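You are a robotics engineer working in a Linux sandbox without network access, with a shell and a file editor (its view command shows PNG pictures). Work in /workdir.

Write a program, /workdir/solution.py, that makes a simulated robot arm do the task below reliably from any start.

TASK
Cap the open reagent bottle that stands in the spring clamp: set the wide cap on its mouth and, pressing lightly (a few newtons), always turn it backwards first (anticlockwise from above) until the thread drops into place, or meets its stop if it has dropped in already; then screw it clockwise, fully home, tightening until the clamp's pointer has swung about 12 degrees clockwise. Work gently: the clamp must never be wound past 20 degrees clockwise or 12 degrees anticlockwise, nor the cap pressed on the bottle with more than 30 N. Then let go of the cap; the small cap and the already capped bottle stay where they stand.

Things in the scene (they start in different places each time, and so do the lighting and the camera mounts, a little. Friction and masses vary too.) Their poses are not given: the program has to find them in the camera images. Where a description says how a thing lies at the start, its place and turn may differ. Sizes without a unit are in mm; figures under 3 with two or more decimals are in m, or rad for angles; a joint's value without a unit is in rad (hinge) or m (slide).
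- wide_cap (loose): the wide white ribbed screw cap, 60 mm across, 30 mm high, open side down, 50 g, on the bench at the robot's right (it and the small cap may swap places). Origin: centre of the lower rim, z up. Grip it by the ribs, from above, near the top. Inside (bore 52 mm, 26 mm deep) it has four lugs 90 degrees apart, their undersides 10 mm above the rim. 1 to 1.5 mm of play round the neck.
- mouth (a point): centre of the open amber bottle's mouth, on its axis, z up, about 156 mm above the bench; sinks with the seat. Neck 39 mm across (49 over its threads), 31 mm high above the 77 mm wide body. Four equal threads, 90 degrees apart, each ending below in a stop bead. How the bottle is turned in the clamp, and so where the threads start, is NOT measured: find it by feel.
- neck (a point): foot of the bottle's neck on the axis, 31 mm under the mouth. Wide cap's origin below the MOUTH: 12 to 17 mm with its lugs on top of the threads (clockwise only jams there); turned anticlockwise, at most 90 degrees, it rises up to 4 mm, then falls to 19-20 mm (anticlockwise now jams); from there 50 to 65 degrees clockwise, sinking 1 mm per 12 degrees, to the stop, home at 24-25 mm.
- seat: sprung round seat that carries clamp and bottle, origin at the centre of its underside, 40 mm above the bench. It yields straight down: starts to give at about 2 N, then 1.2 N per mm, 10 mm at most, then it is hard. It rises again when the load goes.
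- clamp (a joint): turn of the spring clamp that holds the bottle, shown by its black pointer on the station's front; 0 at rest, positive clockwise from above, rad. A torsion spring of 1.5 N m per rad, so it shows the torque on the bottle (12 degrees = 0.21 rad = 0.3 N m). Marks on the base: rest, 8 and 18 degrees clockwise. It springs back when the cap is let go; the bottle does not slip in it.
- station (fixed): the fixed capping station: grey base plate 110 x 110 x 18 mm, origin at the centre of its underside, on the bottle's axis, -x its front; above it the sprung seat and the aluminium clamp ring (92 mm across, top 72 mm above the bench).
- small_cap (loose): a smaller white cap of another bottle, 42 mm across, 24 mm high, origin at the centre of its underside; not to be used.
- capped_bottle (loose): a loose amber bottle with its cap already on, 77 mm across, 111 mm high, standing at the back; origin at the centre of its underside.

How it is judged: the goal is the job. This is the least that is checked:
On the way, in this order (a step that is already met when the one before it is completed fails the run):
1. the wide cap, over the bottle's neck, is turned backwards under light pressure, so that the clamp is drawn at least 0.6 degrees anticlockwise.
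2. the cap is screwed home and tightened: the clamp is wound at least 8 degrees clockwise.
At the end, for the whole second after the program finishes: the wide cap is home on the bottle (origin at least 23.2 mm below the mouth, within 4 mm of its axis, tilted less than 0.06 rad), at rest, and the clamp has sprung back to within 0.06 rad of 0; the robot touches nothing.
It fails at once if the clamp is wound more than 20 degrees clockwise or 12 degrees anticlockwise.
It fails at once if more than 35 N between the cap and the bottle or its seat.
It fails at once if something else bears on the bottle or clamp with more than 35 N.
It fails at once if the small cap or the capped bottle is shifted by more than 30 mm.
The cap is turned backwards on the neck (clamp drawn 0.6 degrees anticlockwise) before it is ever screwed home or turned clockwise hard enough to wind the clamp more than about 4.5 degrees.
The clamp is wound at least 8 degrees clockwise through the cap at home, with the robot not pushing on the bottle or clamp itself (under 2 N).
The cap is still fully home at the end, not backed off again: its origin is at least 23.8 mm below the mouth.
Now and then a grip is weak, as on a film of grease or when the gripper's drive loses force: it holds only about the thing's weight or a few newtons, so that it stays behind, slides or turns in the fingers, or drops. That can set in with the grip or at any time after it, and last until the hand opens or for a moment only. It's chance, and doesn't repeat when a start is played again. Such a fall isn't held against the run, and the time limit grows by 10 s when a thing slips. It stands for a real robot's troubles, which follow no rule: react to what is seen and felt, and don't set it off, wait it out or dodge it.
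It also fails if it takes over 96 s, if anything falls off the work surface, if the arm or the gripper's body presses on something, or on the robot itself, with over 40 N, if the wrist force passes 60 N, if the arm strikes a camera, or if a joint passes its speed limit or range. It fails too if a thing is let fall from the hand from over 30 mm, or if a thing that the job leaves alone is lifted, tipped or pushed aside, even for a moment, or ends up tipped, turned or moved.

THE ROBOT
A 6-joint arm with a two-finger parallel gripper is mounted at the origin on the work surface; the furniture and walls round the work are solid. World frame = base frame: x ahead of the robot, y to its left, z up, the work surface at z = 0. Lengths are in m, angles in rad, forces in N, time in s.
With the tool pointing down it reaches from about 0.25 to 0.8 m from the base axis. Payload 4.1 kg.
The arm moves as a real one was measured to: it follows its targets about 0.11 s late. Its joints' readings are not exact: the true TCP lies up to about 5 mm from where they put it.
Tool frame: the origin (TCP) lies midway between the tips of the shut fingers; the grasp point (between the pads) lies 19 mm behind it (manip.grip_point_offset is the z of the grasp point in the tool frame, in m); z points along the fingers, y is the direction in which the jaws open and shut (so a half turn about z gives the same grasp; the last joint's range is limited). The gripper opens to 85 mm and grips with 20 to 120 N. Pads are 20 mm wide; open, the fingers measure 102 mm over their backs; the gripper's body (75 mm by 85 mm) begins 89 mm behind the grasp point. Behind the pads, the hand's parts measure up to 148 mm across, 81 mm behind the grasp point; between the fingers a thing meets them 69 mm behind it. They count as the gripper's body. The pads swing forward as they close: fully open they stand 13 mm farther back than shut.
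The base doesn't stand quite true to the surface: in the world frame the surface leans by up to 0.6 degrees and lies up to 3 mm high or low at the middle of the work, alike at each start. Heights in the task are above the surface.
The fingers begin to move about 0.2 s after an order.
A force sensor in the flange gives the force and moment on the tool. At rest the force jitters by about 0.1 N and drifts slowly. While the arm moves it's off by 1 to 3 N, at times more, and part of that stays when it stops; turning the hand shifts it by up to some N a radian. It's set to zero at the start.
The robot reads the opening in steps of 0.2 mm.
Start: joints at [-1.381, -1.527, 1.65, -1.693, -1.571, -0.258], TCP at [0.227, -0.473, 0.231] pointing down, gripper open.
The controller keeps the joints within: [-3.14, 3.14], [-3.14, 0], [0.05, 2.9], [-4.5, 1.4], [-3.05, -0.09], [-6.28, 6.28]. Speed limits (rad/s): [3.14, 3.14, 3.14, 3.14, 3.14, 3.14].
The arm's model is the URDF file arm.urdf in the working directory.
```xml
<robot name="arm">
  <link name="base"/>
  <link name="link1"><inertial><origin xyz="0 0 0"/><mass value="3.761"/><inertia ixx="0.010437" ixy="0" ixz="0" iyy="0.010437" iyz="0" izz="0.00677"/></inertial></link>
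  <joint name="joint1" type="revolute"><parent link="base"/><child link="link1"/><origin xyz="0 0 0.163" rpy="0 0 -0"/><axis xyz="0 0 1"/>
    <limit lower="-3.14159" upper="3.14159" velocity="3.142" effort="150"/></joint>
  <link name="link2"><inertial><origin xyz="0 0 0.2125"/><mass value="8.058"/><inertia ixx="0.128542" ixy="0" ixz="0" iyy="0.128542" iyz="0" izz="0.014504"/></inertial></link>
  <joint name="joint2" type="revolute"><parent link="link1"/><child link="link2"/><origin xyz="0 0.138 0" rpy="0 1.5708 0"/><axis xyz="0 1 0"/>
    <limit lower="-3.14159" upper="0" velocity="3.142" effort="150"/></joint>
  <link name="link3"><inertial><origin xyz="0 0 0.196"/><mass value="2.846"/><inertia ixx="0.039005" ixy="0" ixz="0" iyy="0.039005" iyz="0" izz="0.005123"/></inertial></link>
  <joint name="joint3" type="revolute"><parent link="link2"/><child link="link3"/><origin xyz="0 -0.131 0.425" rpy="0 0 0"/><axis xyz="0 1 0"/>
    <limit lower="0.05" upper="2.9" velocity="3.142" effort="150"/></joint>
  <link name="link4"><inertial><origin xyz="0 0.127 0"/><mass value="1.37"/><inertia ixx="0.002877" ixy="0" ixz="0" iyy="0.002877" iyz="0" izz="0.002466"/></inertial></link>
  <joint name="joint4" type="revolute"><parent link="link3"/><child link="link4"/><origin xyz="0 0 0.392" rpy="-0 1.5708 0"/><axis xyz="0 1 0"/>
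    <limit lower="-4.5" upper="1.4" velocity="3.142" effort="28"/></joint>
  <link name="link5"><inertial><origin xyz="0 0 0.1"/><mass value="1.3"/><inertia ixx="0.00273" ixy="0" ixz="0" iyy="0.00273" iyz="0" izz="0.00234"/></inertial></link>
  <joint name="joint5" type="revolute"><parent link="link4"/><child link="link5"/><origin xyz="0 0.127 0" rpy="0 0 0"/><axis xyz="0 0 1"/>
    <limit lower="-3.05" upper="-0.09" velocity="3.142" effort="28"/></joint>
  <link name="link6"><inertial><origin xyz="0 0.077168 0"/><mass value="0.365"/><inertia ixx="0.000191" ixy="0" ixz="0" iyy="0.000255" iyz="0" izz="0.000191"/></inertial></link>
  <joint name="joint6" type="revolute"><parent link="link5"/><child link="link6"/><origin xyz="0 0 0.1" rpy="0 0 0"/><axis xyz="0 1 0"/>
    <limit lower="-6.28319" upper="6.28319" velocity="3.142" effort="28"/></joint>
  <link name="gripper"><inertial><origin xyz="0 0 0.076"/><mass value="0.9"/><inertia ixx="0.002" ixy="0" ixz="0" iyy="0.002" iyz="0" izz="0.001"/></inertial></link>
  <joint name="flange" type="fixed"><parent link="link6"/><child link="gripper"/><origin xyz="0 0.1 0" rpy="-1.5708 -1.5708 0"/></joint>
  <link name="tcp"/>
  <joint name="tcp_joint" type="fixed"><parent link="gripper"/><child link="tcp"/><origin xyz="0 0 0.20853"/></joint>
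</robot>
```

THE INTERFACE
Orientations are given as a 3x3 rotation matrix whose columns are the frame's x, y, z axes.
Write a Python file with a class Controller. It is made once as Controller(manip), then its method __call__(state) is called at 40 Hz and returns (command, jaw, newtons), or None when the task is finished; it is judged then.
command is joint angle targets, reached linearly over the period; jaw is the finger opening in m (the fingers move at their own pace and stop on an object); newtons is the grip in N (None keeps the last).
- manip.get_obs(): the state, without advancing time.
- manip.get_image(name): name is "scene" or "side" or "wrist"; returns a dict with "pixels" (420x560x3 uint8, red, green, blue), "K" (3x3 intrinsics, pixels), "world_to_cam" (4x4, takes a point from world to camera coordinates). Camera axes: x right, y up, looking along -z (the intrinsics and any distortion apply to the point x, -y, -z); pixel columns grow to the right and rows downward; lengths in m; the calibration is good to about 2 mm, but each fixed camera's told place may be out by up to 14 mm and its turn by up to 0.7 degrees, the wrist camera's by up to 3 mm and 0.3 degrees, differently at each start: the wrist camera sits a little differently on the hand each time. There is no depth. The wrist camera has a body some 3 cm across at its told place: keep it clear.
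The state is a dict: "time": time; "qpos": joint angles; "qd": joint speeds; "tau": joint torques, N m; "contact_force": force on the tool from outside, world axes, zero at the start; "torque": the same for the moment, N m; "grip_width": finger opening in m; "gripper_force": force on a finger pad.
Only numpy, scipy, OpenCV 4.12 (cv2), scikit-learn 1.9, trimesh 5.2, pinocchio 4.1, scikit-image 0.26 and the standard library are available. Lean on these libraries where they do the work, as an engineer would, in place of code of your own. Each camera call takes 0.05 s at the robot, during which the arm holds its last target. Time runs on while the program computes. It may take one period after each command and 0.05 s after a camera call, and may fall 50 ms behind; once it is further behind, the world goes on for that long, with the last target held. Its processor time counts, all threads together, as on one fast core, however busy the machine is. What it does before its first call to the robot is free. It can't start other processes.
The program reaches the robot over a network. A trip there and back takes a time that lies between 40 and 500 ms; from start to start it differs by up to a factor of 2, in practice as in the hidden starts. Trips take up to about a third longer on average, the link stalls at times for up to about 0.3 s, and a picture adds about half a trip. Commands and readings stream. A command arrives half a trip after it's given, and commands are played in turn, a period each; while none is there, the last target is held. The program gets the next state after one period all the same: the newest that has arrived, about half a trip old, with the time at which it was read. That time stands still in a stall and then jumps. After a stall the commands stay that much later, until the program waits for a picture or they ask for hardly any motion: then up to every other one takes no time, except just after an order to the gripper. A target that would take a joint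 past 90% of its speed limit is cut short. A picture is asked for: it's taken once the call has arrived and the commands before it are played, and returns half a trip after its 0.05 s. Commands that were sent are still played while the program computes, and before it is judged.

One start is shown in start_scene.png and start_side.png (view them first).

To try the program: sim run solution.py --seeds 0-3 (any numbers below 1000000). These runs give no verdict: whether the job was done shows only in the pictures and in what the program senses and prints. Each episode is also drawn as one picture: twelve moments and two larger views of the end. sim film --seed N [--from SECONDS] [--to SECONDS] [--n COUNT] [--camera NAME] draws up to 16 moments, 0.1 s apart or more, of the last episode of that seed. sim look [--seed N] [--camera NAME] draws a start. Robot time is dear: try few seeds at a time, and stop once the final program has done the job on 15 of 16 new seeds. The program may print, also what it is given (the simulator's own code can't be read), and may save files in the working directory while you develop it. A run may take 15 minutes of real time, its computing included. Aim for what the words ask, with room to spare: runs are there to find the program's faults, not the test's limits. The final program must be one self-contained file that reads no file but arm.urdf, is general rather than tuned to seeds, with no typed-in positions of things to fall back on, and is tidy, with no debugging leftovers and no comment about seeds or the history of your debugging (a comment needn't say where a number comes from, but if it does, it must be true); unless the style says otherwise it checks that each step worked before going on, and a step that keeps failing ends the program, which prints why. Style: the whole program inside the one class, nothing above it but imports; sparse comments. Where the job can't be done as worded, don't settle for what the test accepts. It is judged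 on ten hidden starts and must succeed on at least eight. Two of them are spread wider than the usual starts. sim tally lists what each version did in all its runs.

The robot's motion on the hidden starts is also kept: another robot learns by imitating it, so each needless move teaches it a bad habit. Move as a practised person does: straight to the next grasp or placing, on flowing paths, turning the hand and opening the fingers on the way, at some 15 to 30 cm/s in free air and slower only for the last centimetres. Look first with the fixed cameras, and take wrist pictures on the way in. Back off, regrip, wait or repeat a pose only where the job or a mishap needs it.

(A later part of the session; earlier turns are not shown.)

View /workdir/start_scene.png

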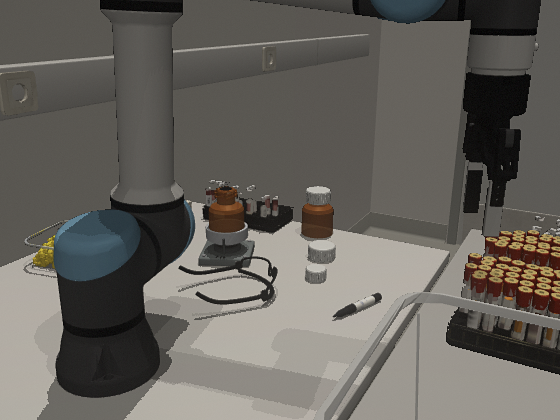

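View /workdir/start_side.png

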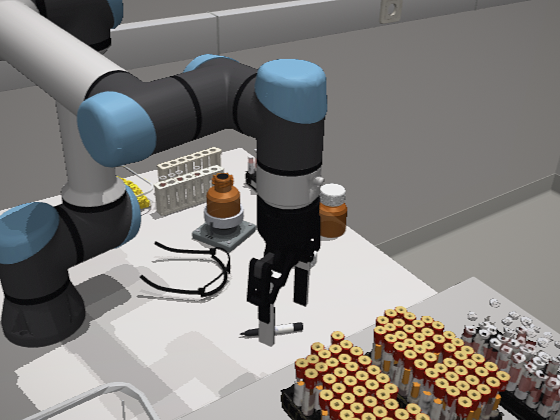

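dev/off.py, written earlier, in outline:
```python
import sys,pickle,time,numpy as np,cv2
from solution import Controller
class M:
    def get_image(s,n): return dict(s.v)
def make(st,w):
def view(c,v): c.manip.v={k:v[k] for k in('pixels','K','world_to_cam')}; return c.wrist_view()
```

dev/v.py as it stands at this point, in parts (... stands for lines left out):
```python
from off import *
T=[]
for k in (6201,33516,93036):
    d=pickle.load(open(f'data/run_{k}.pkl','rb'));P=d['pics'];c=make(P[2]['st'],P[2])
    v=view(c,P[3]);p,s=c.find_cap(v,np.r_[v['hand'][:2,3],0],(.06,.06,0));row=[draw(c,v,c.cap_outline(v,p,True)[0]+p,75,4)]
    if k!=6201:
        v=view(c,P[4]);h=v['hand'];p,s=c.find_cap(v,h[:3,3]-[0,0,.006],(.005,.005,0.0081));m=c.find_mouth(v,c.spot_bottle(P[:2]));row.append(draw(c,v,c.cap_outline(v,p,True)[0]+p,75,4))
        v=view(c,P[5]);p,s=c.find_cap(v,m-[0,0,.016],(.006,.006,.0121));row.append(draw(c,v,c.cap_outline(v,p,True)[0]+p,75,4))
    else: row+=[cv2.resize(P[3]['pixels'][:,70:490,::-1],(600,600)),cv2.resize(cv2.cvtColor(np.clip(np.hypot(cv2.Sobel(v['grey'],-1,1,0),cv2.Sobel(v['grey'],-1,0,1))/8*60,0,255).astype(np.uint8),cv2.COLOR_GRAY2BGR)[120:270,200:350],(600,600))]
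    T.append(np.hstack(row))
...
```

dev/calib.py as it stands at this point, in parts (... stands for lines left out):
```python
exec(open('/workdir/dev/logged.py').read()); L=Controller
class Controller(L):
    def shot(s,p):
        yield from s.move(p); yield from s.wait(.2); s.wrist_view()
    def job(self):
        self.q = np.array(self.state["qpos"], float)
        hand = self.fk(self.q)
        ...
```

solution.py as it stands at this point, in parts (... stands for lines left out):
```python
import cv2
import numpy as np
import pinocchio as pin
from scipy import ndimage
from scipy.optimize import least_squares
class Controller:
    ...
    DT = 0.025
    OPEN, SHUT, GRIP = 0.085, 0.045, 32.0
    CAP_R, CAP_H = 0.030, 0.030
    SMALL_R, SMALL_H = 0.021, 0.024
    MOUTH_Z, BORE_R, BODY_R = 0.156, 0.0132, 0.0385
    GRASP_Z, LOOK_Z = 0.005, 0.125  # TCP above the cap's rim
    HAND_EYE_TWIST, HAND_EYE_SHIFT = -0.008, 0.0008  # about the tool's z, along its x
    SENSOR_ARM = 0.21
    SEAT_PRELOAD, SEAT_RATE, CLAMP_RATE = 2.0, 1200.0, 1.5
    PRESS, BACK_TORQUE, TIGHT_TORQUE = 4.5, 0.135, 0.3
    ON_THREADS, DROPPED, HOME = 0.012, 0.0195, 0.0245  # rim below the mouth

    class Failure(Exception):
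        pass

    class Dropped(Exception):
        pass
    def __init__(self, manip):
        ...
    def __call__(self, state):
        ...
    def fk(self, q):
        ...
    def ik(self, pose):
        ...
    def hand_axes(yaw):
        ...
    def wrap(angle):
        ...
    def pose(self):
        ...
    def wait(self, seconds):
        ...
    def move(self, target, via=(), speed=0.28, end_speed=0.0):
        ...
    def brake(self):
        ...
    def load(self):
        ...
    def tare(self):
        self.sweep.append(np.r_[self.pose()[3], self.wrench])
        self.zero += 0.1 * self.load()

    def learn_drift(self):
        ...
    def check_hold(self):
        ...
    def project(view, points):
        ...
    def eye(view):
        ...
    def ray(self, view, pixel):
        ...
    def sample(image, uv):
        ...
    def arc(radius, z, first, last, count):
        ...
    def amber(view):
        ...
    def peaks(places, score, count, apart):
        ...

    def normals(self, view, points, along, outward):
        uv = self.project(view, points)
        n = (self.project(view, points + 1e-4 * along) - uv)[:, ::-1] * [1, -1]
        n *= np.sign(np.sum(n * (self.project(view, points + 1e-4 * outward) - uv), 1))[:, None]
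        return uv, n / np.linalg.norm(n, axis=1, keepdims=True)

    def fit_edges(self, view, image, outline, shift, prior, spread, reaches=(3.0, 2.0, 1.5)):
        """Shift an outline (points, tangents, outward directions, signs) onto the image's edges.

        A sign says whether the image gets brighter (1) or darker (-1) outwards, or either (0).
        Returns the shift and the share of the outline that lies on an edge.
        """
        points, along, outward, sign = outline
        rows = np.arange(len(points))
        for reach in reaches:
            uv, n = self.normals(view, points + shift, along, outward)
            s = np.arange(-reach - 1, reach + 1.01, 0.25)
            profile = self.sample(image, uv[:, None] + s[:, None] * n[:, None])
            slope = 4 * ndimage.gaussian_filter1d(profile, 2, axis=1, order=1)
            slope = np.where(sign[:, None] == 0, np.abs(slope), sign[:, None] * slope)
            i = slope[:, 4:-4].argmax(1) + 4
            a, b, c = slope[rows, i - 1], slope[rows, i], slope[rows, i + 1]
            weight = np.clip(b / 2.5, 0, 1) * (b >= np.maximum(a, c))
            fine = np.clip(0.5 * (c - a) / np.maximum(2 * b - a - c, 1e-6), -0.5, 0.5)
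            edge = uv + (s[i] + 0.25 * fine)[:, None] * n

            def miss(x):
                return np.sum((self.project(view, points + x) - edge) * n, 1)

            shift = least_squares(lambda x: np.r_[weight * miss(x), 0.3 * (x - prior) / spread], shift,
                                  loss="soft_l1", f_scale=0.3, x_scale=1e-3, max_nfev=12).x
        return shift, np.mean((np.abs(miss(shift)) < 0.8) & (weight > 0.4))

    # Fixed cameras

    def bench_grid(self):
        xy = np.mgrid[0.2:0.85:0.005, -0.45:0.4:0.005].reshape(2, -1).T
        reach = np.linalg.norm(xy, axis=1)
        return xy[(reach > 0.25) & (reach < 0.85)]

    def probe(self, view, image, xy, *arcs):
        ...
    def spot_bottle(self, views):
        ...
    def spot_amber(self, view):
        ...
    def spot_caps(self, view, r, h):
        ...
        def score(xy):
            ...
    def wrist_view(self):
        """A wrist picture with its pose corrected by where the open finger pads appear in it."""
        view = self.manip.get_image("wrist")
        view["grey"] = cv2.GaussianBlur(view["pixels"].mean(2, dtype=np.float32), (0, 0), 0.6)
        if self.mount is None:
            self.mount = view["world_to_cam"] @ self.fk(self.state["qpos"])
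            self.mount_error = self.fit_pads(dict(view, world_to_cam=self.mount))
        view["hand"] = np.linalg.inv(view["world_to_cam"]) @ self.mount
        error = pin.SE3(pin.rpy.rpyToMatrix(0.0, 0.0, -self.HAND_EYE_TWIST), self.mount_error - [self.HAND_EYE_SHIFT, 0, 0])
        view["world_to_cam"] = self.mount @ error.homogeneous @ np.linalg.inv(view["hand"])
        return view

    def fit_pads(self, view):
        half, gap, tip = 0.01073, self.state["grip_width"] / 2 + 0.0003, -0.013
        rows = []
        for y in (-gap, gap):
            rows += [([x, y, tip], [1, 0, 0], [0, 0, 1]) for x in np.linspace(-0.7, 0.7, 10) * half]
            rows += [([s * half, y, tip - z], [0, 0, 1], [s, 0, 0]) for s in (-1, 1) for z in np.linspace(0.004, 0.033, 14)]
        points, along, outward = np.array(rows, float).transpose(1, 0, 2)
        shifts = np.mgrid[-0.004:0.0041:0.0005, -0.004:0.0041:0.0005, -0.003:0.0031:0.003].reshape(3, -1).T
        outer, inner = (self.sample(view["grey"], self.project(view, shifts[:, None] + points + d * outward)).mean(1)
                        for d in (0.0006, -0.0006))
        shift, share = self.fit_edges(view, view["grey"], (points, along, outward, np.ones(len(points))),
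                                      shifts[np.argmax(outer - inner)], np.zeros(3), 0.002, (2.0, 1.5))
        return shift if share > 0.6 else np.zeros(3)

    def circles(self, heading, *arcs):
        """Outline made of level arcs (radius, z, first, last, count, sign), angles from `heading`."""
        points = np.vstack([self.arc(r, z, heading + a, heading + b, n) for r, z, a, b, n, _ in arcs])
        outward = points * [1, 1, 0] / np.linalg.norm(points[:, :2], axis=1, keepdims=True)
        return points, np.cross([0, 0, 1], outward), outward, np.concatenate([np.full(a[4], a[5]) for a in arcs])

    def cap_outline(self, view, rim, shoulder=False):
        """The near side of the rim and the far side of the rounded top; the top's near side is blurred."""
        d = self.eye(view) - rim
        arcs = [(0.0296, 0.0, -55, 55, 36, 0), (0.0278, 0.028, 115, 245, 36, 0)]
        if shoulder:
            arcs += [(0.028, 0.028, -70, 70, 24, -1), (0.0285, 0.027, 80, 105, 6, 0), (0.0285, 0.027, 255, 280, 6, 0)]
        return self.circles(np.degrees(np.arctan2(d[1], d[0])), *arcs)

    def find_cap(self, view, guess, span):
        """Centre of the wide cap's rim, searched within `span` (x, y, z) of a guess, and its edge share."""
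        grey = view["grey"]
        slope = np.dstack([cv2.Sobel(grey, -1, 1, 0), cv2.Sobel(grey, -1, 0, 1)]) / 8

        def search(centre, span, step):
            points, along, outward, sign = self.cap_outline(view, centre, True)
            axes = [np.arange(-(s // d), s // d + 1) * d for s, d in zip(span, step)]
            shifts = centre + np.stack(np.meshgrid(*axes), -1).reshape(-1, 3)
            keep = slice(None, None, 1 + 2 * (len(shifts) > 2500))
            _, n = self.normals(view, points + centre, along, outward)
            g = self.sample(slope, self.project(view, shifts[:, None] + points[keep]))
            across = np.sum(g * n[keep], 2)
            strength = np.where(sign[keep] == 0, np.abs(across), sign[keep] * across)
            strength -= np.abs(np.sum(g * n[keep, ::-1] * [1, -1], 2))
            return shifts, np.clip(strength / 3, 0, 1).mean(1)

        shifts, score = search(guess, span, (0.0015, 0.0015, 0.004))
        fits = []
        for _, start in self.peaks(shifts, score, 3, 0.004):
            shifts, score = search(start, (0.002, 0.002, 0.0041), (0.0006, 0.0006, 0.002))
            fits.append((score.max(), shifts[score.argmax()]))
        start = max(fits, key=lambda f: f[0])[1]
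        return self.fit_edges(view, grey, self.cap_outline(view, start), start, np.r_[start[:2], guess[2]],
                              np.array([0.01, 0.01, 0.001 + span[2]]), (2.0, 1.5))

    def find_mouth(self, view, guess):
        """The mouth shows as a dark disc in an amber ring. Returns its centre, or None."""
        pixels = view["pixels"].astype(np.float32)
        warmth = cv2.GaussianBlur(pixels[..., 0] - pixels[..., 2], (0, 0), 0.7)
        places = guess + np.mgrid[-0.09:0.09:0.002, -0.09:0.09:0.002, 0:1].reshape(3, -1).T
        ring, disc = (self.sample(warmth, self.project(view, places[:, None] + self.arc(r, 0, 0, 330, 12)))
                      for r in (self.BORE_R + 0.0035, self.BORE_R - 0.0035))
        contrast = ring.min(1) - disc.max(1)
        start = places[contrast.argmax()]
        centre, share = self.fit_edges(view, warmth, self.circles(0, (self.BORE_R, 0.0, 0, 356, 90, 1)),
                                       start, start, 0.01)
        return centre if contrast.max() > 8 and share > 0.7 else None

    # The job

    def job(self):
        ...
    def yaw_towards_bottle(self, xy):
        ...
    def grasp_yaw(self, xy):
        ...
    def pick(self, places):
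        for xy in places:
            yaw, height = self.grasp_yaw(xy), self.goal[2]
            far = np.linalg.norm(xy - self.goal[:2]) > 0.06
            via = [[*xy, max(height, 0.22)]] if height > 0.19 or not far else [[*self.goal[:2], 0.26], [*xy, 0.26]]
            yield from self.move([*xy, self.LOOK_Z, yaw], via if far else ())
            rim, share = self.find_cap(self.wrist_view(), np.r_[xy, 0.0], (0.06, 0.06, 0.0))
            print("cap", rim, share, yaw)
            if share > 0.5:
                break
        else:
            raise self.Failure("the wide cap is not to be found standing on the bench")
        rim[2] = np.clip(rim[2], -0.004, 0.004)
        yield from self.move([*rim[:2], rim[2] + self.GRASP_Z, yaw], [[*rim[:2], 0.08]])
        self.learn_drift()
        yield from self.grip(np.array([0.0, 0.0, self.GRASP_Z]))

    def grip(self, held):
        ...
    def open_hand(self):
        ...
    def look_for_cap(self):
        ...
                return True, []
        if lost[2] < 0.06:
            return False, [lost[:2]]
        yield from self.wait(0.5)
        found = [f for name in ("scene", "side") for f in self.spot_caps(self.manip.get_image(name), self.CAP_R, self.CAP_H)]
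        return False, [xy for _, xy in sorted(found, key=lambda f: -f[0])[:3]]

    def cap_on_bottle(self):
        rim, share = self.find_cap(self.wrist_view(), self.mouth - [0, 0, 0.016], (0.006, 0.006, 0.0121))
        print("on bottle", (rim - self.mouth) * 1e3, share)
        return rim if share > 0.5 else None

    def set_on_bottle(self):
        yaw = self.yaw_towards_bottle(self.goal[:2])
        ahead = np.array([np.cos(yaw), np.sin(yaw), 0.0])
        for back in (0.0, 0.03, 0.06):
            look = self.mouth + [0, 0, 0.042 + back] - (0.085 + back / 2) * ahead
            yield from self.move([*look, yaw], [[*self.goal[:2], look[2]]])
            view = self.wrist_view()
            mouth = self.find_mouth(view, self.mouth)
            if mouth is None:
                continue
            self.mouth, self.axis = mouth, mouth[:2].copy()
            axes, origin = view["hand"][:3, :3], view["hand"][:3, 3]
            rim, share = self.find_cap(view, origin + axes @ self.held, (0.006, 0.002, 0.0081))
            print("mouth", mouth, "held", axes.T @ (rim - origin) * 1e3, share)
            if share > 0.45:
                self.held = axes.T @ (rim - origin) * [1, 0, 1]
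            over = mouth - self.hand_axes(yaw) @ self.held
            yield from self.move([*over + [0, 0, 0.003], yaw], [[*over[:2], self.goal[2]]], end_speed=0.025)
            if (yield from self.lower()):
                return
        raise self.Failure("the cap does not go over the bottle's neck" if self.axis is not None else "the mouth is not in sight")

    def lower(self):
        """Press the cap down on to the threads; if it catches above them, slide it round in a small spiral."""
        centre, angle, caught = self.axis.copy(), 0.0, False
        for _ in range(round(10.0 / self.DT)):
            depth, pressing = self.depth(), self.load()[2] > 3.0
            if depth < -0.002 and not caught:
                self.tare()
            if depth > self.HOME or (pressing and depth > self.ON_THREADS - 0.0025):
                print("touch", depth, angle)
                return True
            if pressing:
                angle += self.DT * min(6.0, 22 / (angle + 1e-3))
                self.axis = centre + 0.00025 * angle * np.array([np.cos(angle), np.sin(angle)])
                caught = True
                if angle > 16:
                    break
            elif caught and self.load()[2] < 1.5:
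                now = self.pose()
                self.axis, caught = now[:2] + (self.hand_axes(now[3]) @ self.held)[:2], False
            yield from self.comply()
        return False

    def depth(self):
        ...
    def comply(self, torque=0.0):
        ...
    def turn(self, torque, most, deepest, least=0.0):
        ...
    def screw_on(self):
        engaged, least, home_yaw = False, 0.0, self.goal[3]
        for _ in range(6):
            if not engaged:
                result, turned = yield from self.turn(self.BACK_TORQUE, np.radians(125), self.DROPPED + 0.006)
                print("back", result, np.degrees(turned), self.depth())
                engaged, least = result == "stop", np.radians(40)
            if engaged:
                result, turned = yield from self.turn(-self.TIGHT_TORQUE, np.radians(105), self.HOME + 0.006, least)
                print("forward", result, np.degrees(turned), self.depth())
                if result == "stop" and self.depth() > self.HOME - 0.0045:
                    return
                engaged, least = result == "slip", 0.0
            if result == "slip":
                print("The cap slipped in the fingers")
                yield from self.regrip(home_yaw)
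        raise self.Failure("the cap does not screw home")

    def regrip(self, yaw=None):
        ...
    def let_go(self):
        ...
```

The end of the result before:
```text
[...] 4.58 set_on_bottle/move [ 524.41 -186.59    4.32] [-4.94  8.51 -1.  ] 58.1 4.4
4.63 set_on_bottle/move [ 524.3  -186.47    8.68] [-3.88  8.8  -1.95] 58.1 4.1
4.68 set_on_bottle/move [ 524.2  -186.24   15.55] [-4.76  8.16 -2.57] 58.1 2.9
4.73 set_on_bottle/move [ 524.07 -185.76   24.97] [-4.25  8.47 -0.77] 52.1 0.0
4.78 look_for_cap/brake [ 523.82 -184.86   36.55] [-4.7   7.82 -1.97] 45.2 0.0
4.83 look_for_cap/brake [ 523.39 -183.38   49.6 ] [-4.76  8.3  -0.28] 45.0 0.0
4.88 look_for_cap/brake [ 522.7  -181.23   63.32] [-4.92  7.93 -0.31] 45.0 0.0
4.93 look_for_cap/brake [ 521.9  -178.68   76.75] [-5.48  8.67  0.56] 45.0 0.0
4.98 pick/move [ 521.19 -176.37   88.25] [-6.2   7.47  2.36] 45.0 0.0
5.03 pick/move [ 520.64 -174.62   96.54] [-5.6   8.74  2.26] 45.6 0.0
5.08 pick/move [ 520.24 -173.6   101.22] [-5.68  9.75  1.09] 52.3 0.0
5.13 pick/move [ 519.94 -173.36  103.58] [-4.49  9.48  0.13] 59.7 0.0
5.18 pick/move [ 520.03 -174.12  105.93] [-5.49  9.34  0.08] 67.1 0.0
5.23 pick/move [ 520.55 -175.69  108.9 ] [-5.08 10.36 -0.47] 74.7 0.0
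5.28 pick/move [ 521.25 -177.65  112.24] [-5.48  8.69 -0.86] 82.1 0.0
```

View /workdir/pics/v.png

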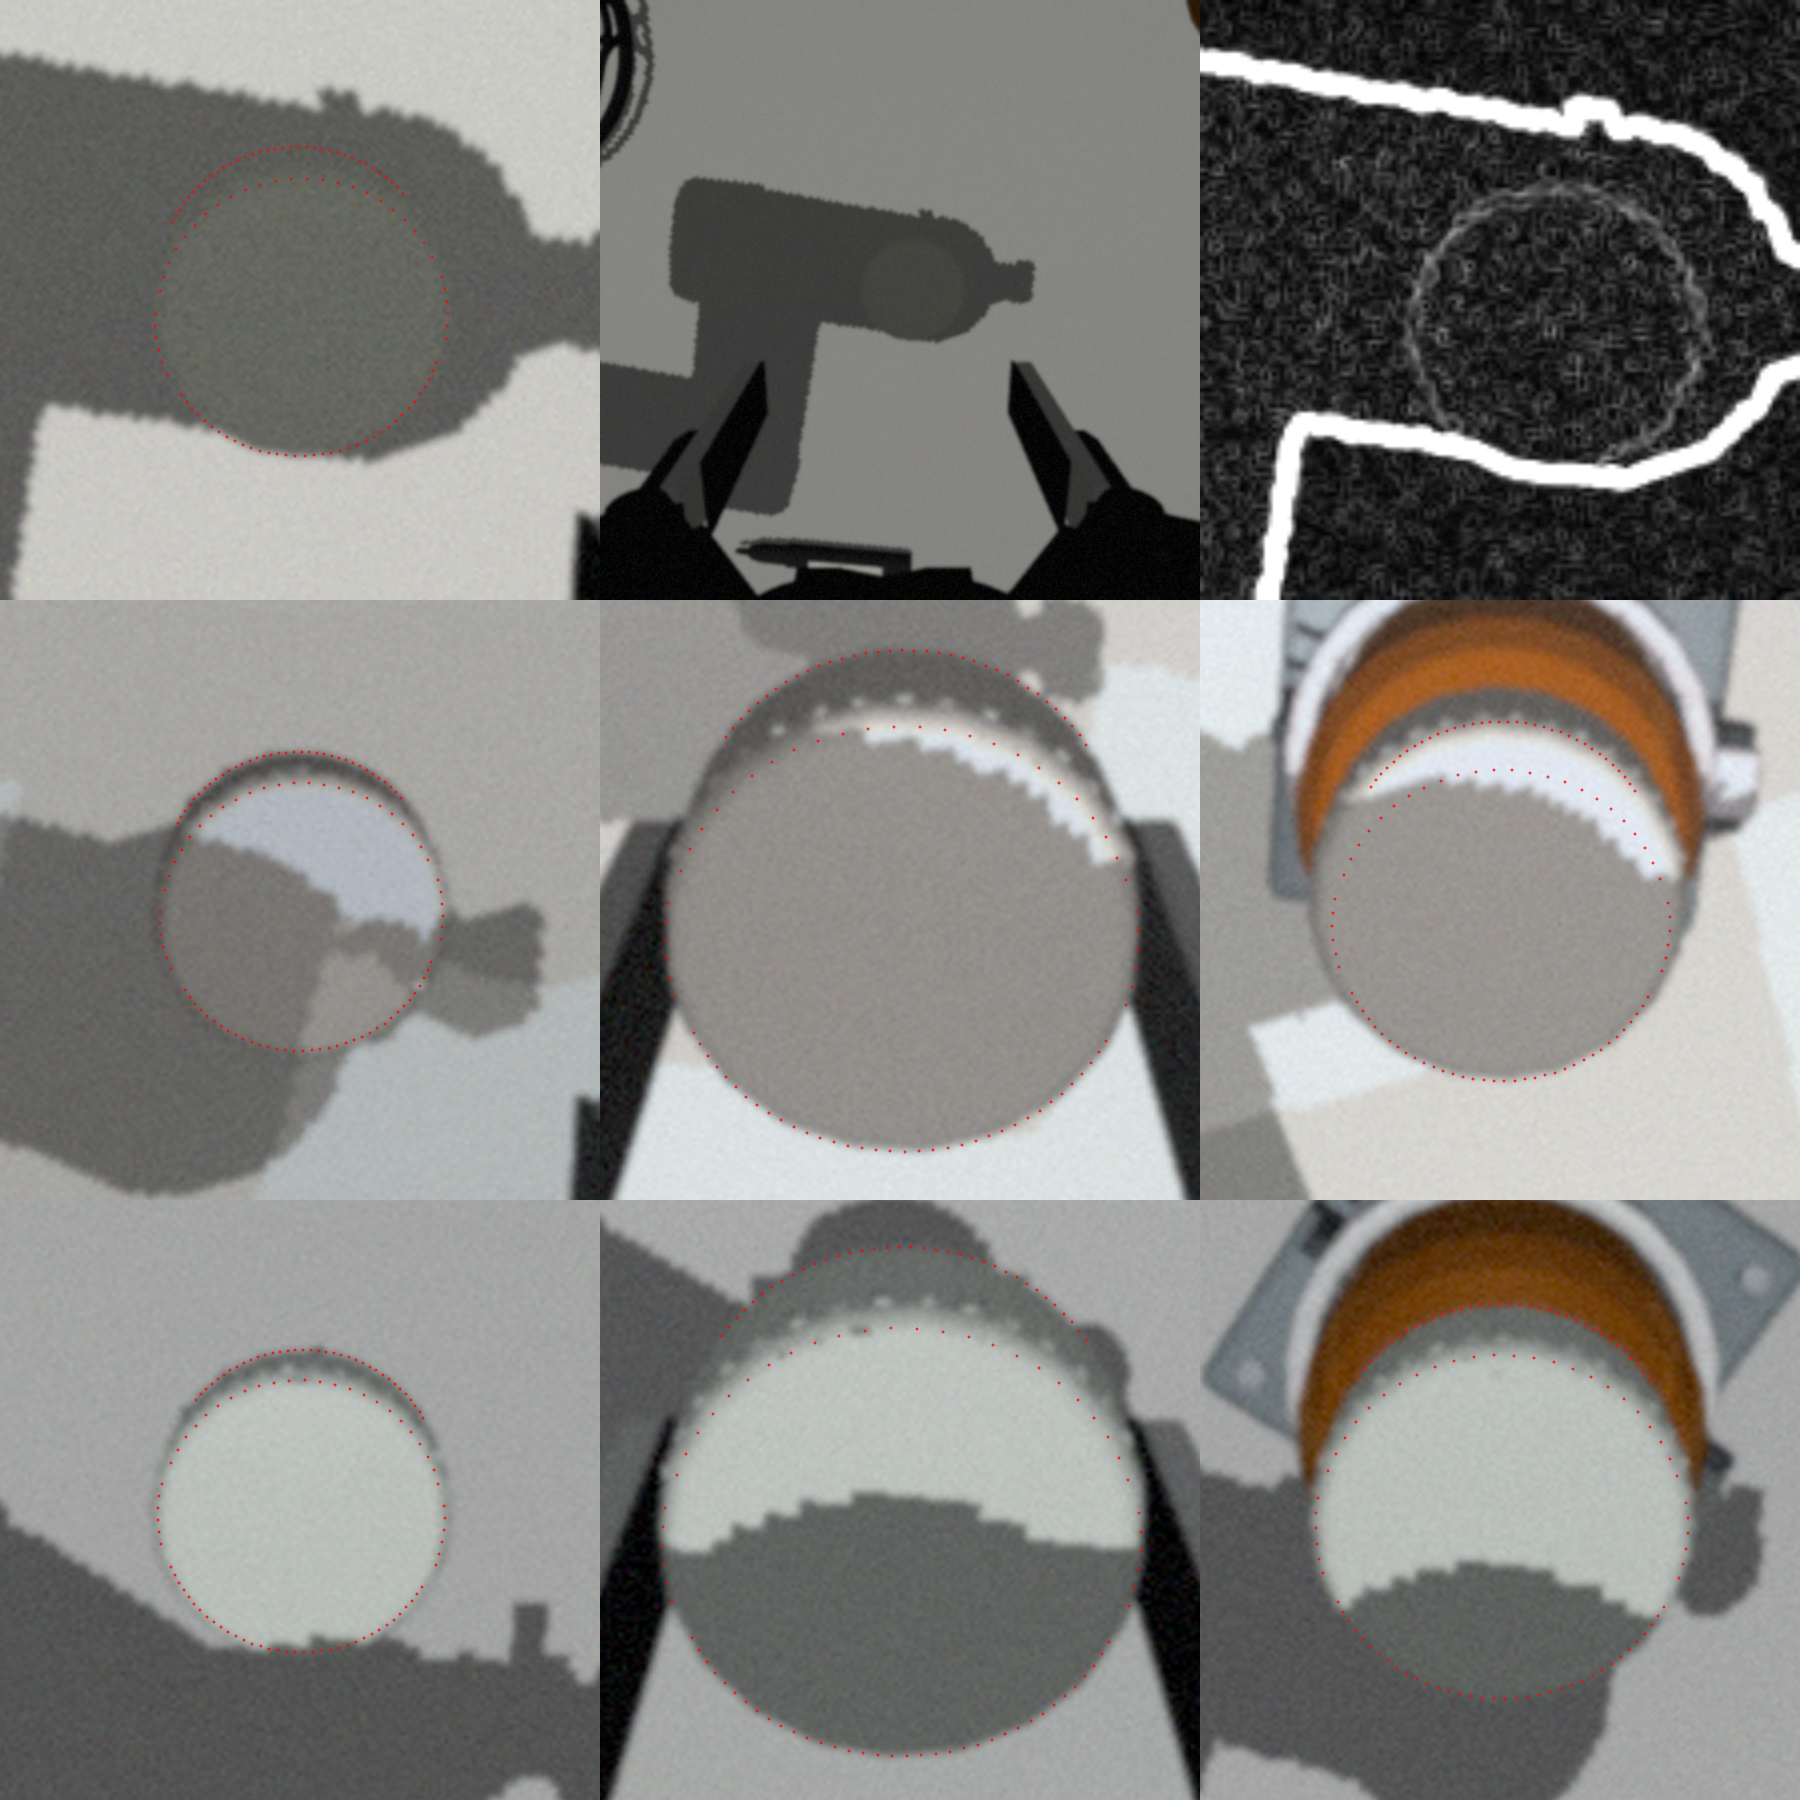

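```bash
cd /workdir; cat > dev/ed.py <<'E'
class Ed:
    def __init__(s,f='solution.py'): s.f=f; s.s=open(f).read()
    def rep(s,a,b):
        assert s.s.count(a)==1,(s.s.count(a),a); s.s=s.s.replace(a,b)
    def cut(s,a,b,new):
        i=s.s.index(a);j=s.s.index(b,i) if b else len(s.s); s.s=s.s[:i]+new+s.s[j:]
    def save(s): open(s.f,'w').write(s.s)
E
cat > dev/e1.py <<'E'
from ed import Ed
e=Ed()
e.cut('    def fit_edges','    # Fixed cameras','''    def fit_edges(self, view, image, outline, shift, prior, spread, reaches=(3.0, 2.0, 1.5)):
        """Shift an outline (points, tangents, outward directions) on to the image's edges.

        One channel must brighten outwards; with several, any change counts.
        Returns the shift and the share of the outline that lies on an edge.
        """
        points, along, outward = outline
        rows = np.arange(len(points))
        for reach in reaches:
            uv, n = self.normals(view, points + shift, along, outward)
            s = np.arange(-reach - 1, reach + 1.01, 0.25)
            profile = np.mean([self.sample(image, (uv + t * n[:, ::-1] * [1, -1])[:, None] + s[:, None] * n[:, None])
                               for t in (-2, -1, 0, 1, 2)], 0)
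            slope = 4 * ndimage.gaussian_filter1d(profile, 2, axis=1, order=1)
            if slope.ndim == 3:
                slope = np.linalg.norm(slope, axis=2)
            i = slope[:, 4:-4].argmax(1) + 4
            a, b, c = slope[rows, i - 1], slope[rows, i], slope[rows, i + 1]
            weight = np.clip(b / 2.0, 0, 1) * (b >= np.maximum(a, c))
            fine = np.clip(0.5 * (c - a) / np.maximum(2 * b - a - c, 1e-6), -0.5, 0.5)
            edge = uv + (s[i] + 0.25 * fine)[:, None] * n

            def miss(x):
                return np.sum((self.project(view, points + x) - edge) * n, 1)

            shift = least_squares(lambda x: np.r_[weight * miss(x), 0.3 * (x - prior) / spread], shift,
                                  loss="soft_l1", f_scale=0.3, x_scale=1e-3, max_nfev=12).x
        return shift, np.mean((np.abs(miss(shift)) < 0.8) & (weight > 0.4))

''')
e.rep('''        view["grey"] = cv2.GaussianBlur(view["pixels"].mean(2, dtype=np.float32), (0, 0), 0.6)
''','''        pixels = cv2.GaussianBlur(view["pixels"].astype(np.float32), (0, 0), 0.6)
        view["grey"], view["warmth"] = pixels.mean(2), pixels[..., 0] - pixels[..., 2]
''')
e.rep("(points, along, outward, np.ones(len(points)))","(points, along, outward)")
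e.cut('    def circles','    # The job','''    def circles(self, heading, *arcs):
        """Outline made of level arcs (radius, z, first, last, count), in degrees from `heading`."""
        points = np.vstack([self.arc(r, z, heading + a, heading + b, n) for r, z, a, b, n in arcs])
        outward = points * [1, 1, 0] / np.linalg.norm(points[:, :2], axis=1, keepdims=True)
        return points, np.cross([0, 0, 1], outward), outward

    def cap_outline(self, view, rim, whole=False):
        """The sharp edges are the rim's near side and the rounded top's far side; `whole` adds the rest."""
        d = self.eye(view) - rim
        arcs = [(0.0296, 0.0, -55, 55, 36), (0.0278, 0.028, 115, 245, 36)]
        if whole:
            arcs += [(0.0288, 0.027, -70, 70, 24), (0.0288, 0.027, 75, 110, 9), (0.0288, 0.027, 250, 285, 9)]
        return self.circles(np.degrees(np.arctan2(d[1], d[0])), *arcs)

    def find_cap(self, view, guess, span):
        """Centre of the upright wide cap's rim within `span` (x, y, z) of a guess, or None."""
        image = np.dstack([view["grey"], 0.3 * view["warmth"]])
        soft = cv2.GaussianBlur(image, (0, 0), 0.9)
        slope = np.dstack([cv2.Sobel(soft, -1, 1, 0), cv2.Sobel(soft, -1, 0, 1)]) / 8

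        def search(centre, span, step, thin):
            points, along, outward = (a[::thin] for a in self.cap_outline(view, centre, True))
            axes = [np.arange(-(s // d), s // d + 1) * d for s, d in zip(span, step)]
            places = centre + np.stack(np.meshgrid(*axes), -1).reshape(-1, 3)
            nx, ny = self.normals(view, points + centre, along, outward)[1].T[..., None].astype(np.float32)
            g = self.sample(slope, self.project(view, places[:, None] + points))
            across = np.linalg.norm(g[..., :2] * nx + g[..., 2:] * ny, axis=2)
            askew = np.linalg.norm(g[..., :2] * ny - g[..., 2:] * nx, axis=2)
            return places, np.clip((across - 1.5 * askew) / (across + 0.7), 0, 1).mean(1)

        starts = self.peaks(*search(guess, span, (0.0015, 0.0015, 0.004), 3), 4, 0.004)
        score, start = max((self.peaks(*search(p, (0.002, 0.002, 0.0041), (0.0006, 0.0006, 0.002), 1), 1, 0)[0]
                            for _, p in starts), key=lambda f: f[0])
        rim, share = self.fit_edges(view, image, self.cap_outline(view, start), start, np.r_[start[:2], guess[2]],
                                    np.array([0.01, 0.01, 0.001 + span[2]]), (2.0, 1.5))
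        print("   score", round(score, 2), round(share, 2))
        return rim if score > 0.25 else None

    def find_mouth(self, view, guess):
        """The mouth shows as a dark disc in an amber ring. Returns its centre, or None."""
        places = guess + np.mgrid[-0.09:0.09:0.002, -0.09:0.09:0.002, 0:1].reshape(3, -1).T
        ring, disc = (self.sample(view["warmth"], self.project(view, places[:, None] + self.arc(r, 0, 0, 330, 12)))
                      for r in (self.BORE_R + 0.0035, self.BORE_R - 0.0035))
        contrast = ring.min(1) - disc.max(1)
        start = places[contrast.argmax()]
        centre, share = self.fit_edges(view, view["warmth"], self.circles(0, (self.BORE_R, 0.0, 0, 356, 90)),
                                       start, start, 0.01)
        return centre if contrast.max() > 8 and share > 0.7 else None

''')
e.rep('''            rim, share = self.find_cap(self.wrist_view(), np.r_[xy, 0.0], (0.06, 0.06, 0.0))
            print("cap", rim, share, yaw)
            if share > 0.5:
''','''            rim = self.find_cap(self.wrist_view(), np.r_[xy, 0.0], (0.06, 0.06, 0.0))
            print("cap", rim, yaw)
            if rim is not None:
''')
e.cut('    def cap_on_bottle','    def set_on_bottle','''    def cap_on_bottle(self):
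        rim = self.find_cap(self.wrist_view(), self.mouth - [0, 0, 0.016], (0.006, 0.006, 0.0121))
        print("on bottle", rim is not None and (rim - self.mouth) * 1e3)
        return rim

''')
e.rep('''            rim, share = self.find_cap(view, origin + axes @ self.held, (0.006, 0.002, 0.0081))
            print("mouth", mouth, "held", axes.T @ (rim - origin) * 1e3, share)
            if share > 0.45:
                self.held = axes.T @ (rim - origin) * [1, 0, 1]
''','''            rim = self.find_cap(view, origin + axes @ self.held, (0.006, 0.006, 0.0081))
            if rim is not None:
                self.held = axes.T @ (rim - origin) * [1, 0, 1]
            print("mouth", mouth, "held", self.held * 1e3)
''')
e.rep('''        self.sweep.append(np.r_[self.pose()[3], self.wrench])
''','''        if self.held is None:
            self.sweep.append(np.r_[self.pose()[3], self.wrench])
''')
e.save()
E
python dev/e1.py; cat > dev/v.py <<'E'
from off import *
for k in ids[:6]:
    d=pickle.load(open(f'data/run_{k}.pkl','rb'));P=d['pics'];L=d['log'];c=make(P[2]['st'],P[2]);print(k,c.mount_error*1e3)
    v=view(c,P[3]);t=time.process_time();print('cap',c.find_cap(v,np.r_[v['hand'][:2,3],0],(.06,.06,0))*1e3,time.process_time()-t)
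    print('false');[c.find_cap(v,np.r_[v['hand'][:2,3]+o,0],(.04,.04,0)) for o in ([.1,0],[-.1,0],[0,.1])]
    if k==6201:
        for p in P[4:6]: v=view(c,p);c.find_cap(v,np.r_[v['hand'][:2,3],0],(.06,.06,0))
        continue
    v=view(c,P[-2]);h=v['hand'];p=c.find_cap(v,h[:3,3]-[0,0,.006],(.006,.006,0.0081));m=c.find_mouth(v,c.spot_bottle(P[:2]));print('held',h[:3,:3].T@(p-h[:3,3])*1e3,m*1e3)
    v=view(c,P[-1]);p=c.find_cap(v,m-[0,0,.016],(.006,.006,.0121));print('on',(p-m)*1e3,p*1e3)
    g=[l for l in L if l['ph']=='pick/grip'][-1];e=[l for l in L if 'turn' in l['ph']][-1]
    print('   grasp z',g['pose'][2]*1e3,g['goal'][2]*1e3,'home z',(e['pose'][2]+(e['load'][2]-2)/1200)*1e3,'diff',(e['pose'][2]+(e['load'][2]-2)/1200-g['goal'][2])*1e3)
E
python dev/v.py
```

```text
93036 [-1.38  1.77 -1.44]
   score 0.74 0.78
cap [ 427.75 -100.76   -5.33] 0.10204118699999998
false
   score 0.13 0.03
   score 0.22 0.22
   score 0.22 0.4
   score 0.72 0.88
held [ 1.01 -0.14  3.78] [420.94  49.43 149.24]
   score 0.72 0.86
on [ -0.28   0.31 -21.49] [420.66  49.75 127.74]
   grasp z 1.0127658465097777 1.0 home z 131.7081807686232 diff 130.7081807686232
131 [-0.99 -1.1  -0.85]
   score 0.65 0.89
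cap [ 524.64 -186.78   -4.34] 0.08818444399999992
false
   score 0.18 0.15
   score 0.23 0.25
   score 0.2 0.19
   score 0.72 0.99
held [-0.22 -0.04  5.64] [429.84  72.13 151.06]
   score 0.7 0.89
on [ -0.55   0.4  -23.98] [429.29  72.53 127.08]
   grasp z 0.9963374353516019 1.0 home z 130.94901243787854 diff 129.94901243787854
25868 [-1.86  1.38 -0.03]
   score 0.84 1.0
cap [ 603.83 -270.33   -3.25] 0.07580880500000031
false
   score 0.17 0.14
   score 0.12 0.1
   score 0.09 0.1
   score 0.81 0.93
held [0.25 0.2  4.3 ] [417.91 106.57 151.02]
   score 0.78 0.9
on [  0.36  -0.02 -21.68] [418.27 106.55 129.34]
   grasp z 2.026519502250468 2.010189430102825 home z 131.56858400748607 diff 129.5583945773832
6201 [ 0.42  0.97 -1.78]
   score 0.37 0.39
cap [ 445.26 -107.58   -4.78] 0.09109982100000025
false
   score 0.13 0.19
   score 0.2 0.35
   score 0.12 0.07
   score 0.38 0.28
   score 0.29 0.29
33516 [0.84 1.   1.98]
   score 0.67 0.92
cap [ 449.34 -148.23   -5.13] 0.06824778500000006
false
   score 0.21 0.33
   score 0.26 0.35
   score 0.2 0.22
   score 0.79 0.96
held [ 0.8  -0.06  3.55] [508.07 107.63 149.86]
   score 0.77 0.94
on [  0.28   0.44 -20.23] [508.36 108.07 129.64]
   grasp z 1.004691588151807 1.0 home z 131.25512145381276 diff 130.25512145381276
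40032 [2.36 1.63 0.87]
   score 0.71 1.0
cap [493.79 -89.26  -3.19] 0.07670508499999995
false
   score 0.19 0.21
   score 0.29 0.36
   score 0.34 0.49
   score 0.75 0.93
held [-0.36  0.06  6.94] [487.74  33.3  148.5 ]
   score 0.74 0.97
on [ -0.73  -0.02 -21.56] [487.01  33.28 126.95]
   grasp z 1.9079908553633618 1.9147939870940174 home z 132.24265068675396 diff 130.32785669965995
```

```bash
cd /workdir; cat > dev/v.py <<'E'
import off,io,contextlib
from off import *
src=open('solution.py').read()
rng=np.random.default_rng(0)
for sg,k0,w in ((.9,.7,1.5),(1.3,.4,1.5),(1.3,.25,2),(1.7,.25,2),(1.7,.15,2.5)):
    ns={};exec(src.replace('(0, 0), 0.9)',f'(0, 0), {sg})').replace('across + 0.7',f'across + {k0}').replace('1.5 * askew',f'{w} * askew').replace('        print("   score", round(score, 2), round(share, 2))\n        return rim if score > 0.25 else None','        return rim,score'),ns);off.Controller=ns['Controller']
    tr=[];fa=[];nz=[]
    for k in ids[:6]:
        P=pickle.load(open(f'data/run_{k}.pkl','rb'))['pics'];c=make(P[2]['st'],P[2])
        v=view(c,P[3]);g=np.r_[v['hand'][:2,3],0];p,s=c.find_cap(v,g,(.06,.06,0));tr.append(s)
        fa+=[c.find_cap(v,g+[*o,0],(.04,.04,0))[1] for o in ([.1,0],[-.1,0],[0,.1])]
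        if k==6201:
            for n in (2,3,4,6):
                v=view(c,dict(P[3],pixels=np.clip(P[3]['pixels']+rng.normal(0,n,P[3]['pixels'].shape),0,255).astype(np.uint8)));q,s=c.find_cap(v,g,(.06,.06,0));nz.append((round(float(s),2),round(float(np.linalg.norm((q-p)[:2])*1e3),1)))
    print(sg,k0,w,np.array(tr),np.sort(fa)[-6:],nz)
E
python dev/v.py
```

```text
0.9 0.7 1.5 [0.74 0.65 0.84 0.37 0.67 0.71] [0.22 0.22 0.23 0.26 0.29 0.34] [(0.34, 0.3), (0.31, 1.6), (0.29, 3.5), (0.29, 1.7)]
1.3 0.4 1.5 [0.77 0.69 0.87 0.46 0.69 0.74] [0.25 0.26 0.26 0.3  0.33 0.36] [(0.44, 0.8), (0.42, 0.8), (0.39, 10.2), (0.36, 2.7)]
1.3 0.25 2 [0.74 0.67 0.86 0.45 0.67 0.71] [0.23 0.25 0.25 0.27 0.29 0.31] [(0.42, 1.8), (0.37, 10.5), (0.37, 0.8), (0.29, 7.3)]
1.7 0.25 2 [0.74 0.64 0.86 0.49 0.65 0.7 ] [0.23 0.24 0.25 0.26 0.3  0.31] [(0.46, 1.2), (0.46, 1.4), (0.44, 2.3), (0.35, 2.9)]
1.7 0.15 2.5 [0.71 0.62 0.85 0.47 0.63 0.67] [0.21 0.23 0.24 0.24 0.27 0.27] [(0.45, 1.2), (0.4, 1.7), (0.37, 8.0), (0.31, 8.6)]
```

```bash
cd /workdir; cat > dev/e1.py <<'E'
from ed import Ed
e=Ed()
e.rep('(0, 0), 0.9)','(0, 0), 1.6)');e.rep('across + 0.7','across + 0.25');e.rep('1.5 * askew','2 * askew')
e.rep('of a guess, or None."""','of a guess, and a score from 0 to 1."""')
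e.rep('''        rim, share = self.fit_edges(view, image, self.cap_outline(view, start), start, np.r_[start[:2], guess[2]],
                                    np.array([0.01, 0.01, 0.001 + span[2]]), (2.0, 1.5))
        print("   score", round(score, 2), round(share, 2))
        return rim if score > 0.25 else None
''','''        rim, _ = self.fit_edges(view, image, self.cap_outline(view, start), start, np.r_[start[:2], guess[2]],
                                np.array([0.01, 0.01, 0.001 + span[2]]), (2.0, 1.5))
        return rim, score
''')
e.rep('''            rim = self.find_cap(self.wrist_view(), np.r_[xy, 0.0], (0.06, 0.06, 0.0))
            print("cap", rim, yaw)
            if rim is not None:
                break
''','''            rim, score = self.find_cap(self.wrist_view(), np.r_[xy, 0.0], (0.06, 0.06, 0.0))
            print("cap", rim, score, yaw)
            if 0.25 < score < 0.55:  # faint, as in the arm's shadow: look again from nearer
                yield from self.move([*rim[:2], 0.06, yaw], [[*rim[:2], 0.1]])
                rim, score = self.find_cap(self.wrist_view(), np.r_[rim[:2], 0.0], (0.04, 0.04, 0.0))
                print("cap", rim, score, yaw)
            if score > 0.36:
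                break
''')
e.rep('''        rim[2] = np.clip(rim[2], -0.004, 0.004)
        yield from self.move([*rim[:2], rim[2] + self.GRASP_Z, yaw], [[*rim[:2], 0.08]])
''','''        self.bench = np.clip(rim[2], -0.005, 0.005)
        yield from self.move([*rim[:2], self.bench + self.GRASP_Z, yaw], [[*rim[:2], 0.7 * self.goal[2]]])
''')
e.cut('    def cap_on_bottle','    def set_on_bottle','''    def cap_on_bottle(self):
        rim, score = self.find_cap(self.wrist_view(), self.mouth - [0, 0, 0.016], (0.006, 0.006, 0.0121))
        print("on bottle", (rim - self.mouth) * 1e3, score)
        return rim if score > 0.45 else None

''')
e.cut('            self.mouth, self.axis = mouth, mouth[:2].copy()','            over = mouth','''            axes, origin = view["hand"][:3, :3], view["hand"][:3, 3]
            rim, score = self.find_cap(view, origin + axes @ self.held, (0.006, 0.006, 0.0081))
            held = axes.T @ (rim - origin) * [1, 0, 1] if score > 0.45 else self.held.copy()
            print("mouth", mouth, "held", held * 1e3, score)
            # Heights taken from the grasp are steadier than those seen, unless the cap has moved.
            if abs(held[2] - self.GRASP_Z) < 0.004 and abs(mouth[2] - self.bench - self.MOUTH_Z) < 0.006:
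                held[2], mouth[2] = self.GRASP_Z, self.bench + self.MOUTH_Z
            self.mouth, self.axis, self.held = mouth, mouth[:2].copy(), held
''')
e.rep("if depth > self.HOME or (pressing and depth > self.ON_THREADS - 0.0025):","if depth > self.HOME or (pressing and depth > self.OVER_THREADS):")
e.rep("ON_THREADS, DROPPED, HOME = 0.012,","OVER_THREADS, DROPPED, HOME = 0.0075,")
e.rep('if result == "stop" and self.depth() > self.HOME - 0.0045:','if result == "stop" and (self.depth() > self.HOME - 0.0045 or turned > np.radians(80)):')
e.save()
E
python dev/e1.py
cat > dev/t_off.py <<'E'
exec(open('/workdir/dev/logged.py').read()); L=Controller
OFF={93036:(1.8,0),131:(0,-2.5),25868:(-2.5,2.0),6201:(0,1.4)}
class Controller(L):
    def find_mouth(s,v,g):
        p=s.pics[0]; k=zlib.crc32(p['K'].tobytes()+p['world_to_cam'].tobytes())%100000
        return L.find_mouth(s,v,g)+np.r_[OFF[k],0]/1e3
E
sim run dev/t_off.py --seeds 0-3 | grep -v drawn;  python dev/plot.py 93036 131 25868
```

View /workdir/pics/plot.png

```text
seed 0: ran (18.23 s, 0.29 s of it while the program computed)
  peaks (forces smoothed over 0.04 s; joint_speed as a share of its limit): {'wrist_N': 14.46, 'joint_speed': 0.39}
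  printed:
    cap [ 0.4277 -0.1007 -0.0052] 0.74673086 1.6200714144142436
    mouth [0.4227 0.0494 0.1492] held [ 0.9165 -0.      2.8666] 0.6975718
    touch 0.012590327637187926 3.8966275659824032
    back stop 88.91663080984243 0.019242153866625145
    forward stop 87.7759860785576 0.025054737567045182
    on bottle [ -1.9783   0.5625 -22.2308] 0.75929487
    id 93036
seed 1: ran (17.55 s, 0.21 s of it while the program computed)
  peaks (forces smoothed over 0.04 s; joint_speed as a share of its limit): {'wrist_N': 9.45, 'joint_speed': 0.43}
  printed:
    cap [ 0.5247 -0.187  -0.0048] 0.6457857 1.821766138497673
    mouth [0.4298 0.0696 0.1511] held [-0.0868 -0.      4.8038] 0.7536282
    touch 0.017013882544335196 7.425287094238581
    back stop 54.84031223243665 0.019901688851225896
    forward stop 87.94100006063653 0.026145596048067404
    on bottle [ -0.4688   2.9334 -23.9715] 0.71816266
    id 131
seed 2: ran (22.37 s, 0.36 s of it while the program computed)
  peaks (forces smoothed over 0.04 s; joint_speed as a share of its limit): {'wrist_N': 9.69, 'joint_speed': 0.45}
  printed:
    cap [ 0.6038 -0.2703 -0.0033] 0.8692495 1.887034697083025
    mouth [0.4154 0.1085 0.1507] held [0.359  0.     3.9152] 0.81914043
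    touch 0.015065264633024988 6.296500995003214
    back stop 97.29513180039935 0.0214467635227078
    forward stop 87.55944005643885 0.026994106911014892
    on bottle [  1.8013  -2.4001 -26.624 ] 0.8148459
    id 25868
seed 3: ran (19.45 s, 0.16 s of it while the program computed)
  peaks (forces smoothed over 0.04 s; joint_speed as a share of its limit): {'wrist_N': 15.01, 'joint_speed': 0.31}
  printed:
    cap [ 0.445  -0.1121 -0.0156] 0.47223163 1.210965127379572
    cap [ 0.4469 -0.1054  0.0002] 0.49132982 1.210965127379572
    mouth [0.5017 0.1347 0.1496] held [-1.2166  0.      9.295 ] 0.5809124
    touch 0.010307786002799968 0.0
    back stop 79.08605806900374 0.017164018223249505
    forward stop 86.92894752623616 0.02327727670514504
    on bottle [  0.3313  -0.7553 -20.7056] 0.75319177
    id 6201
4 run
```

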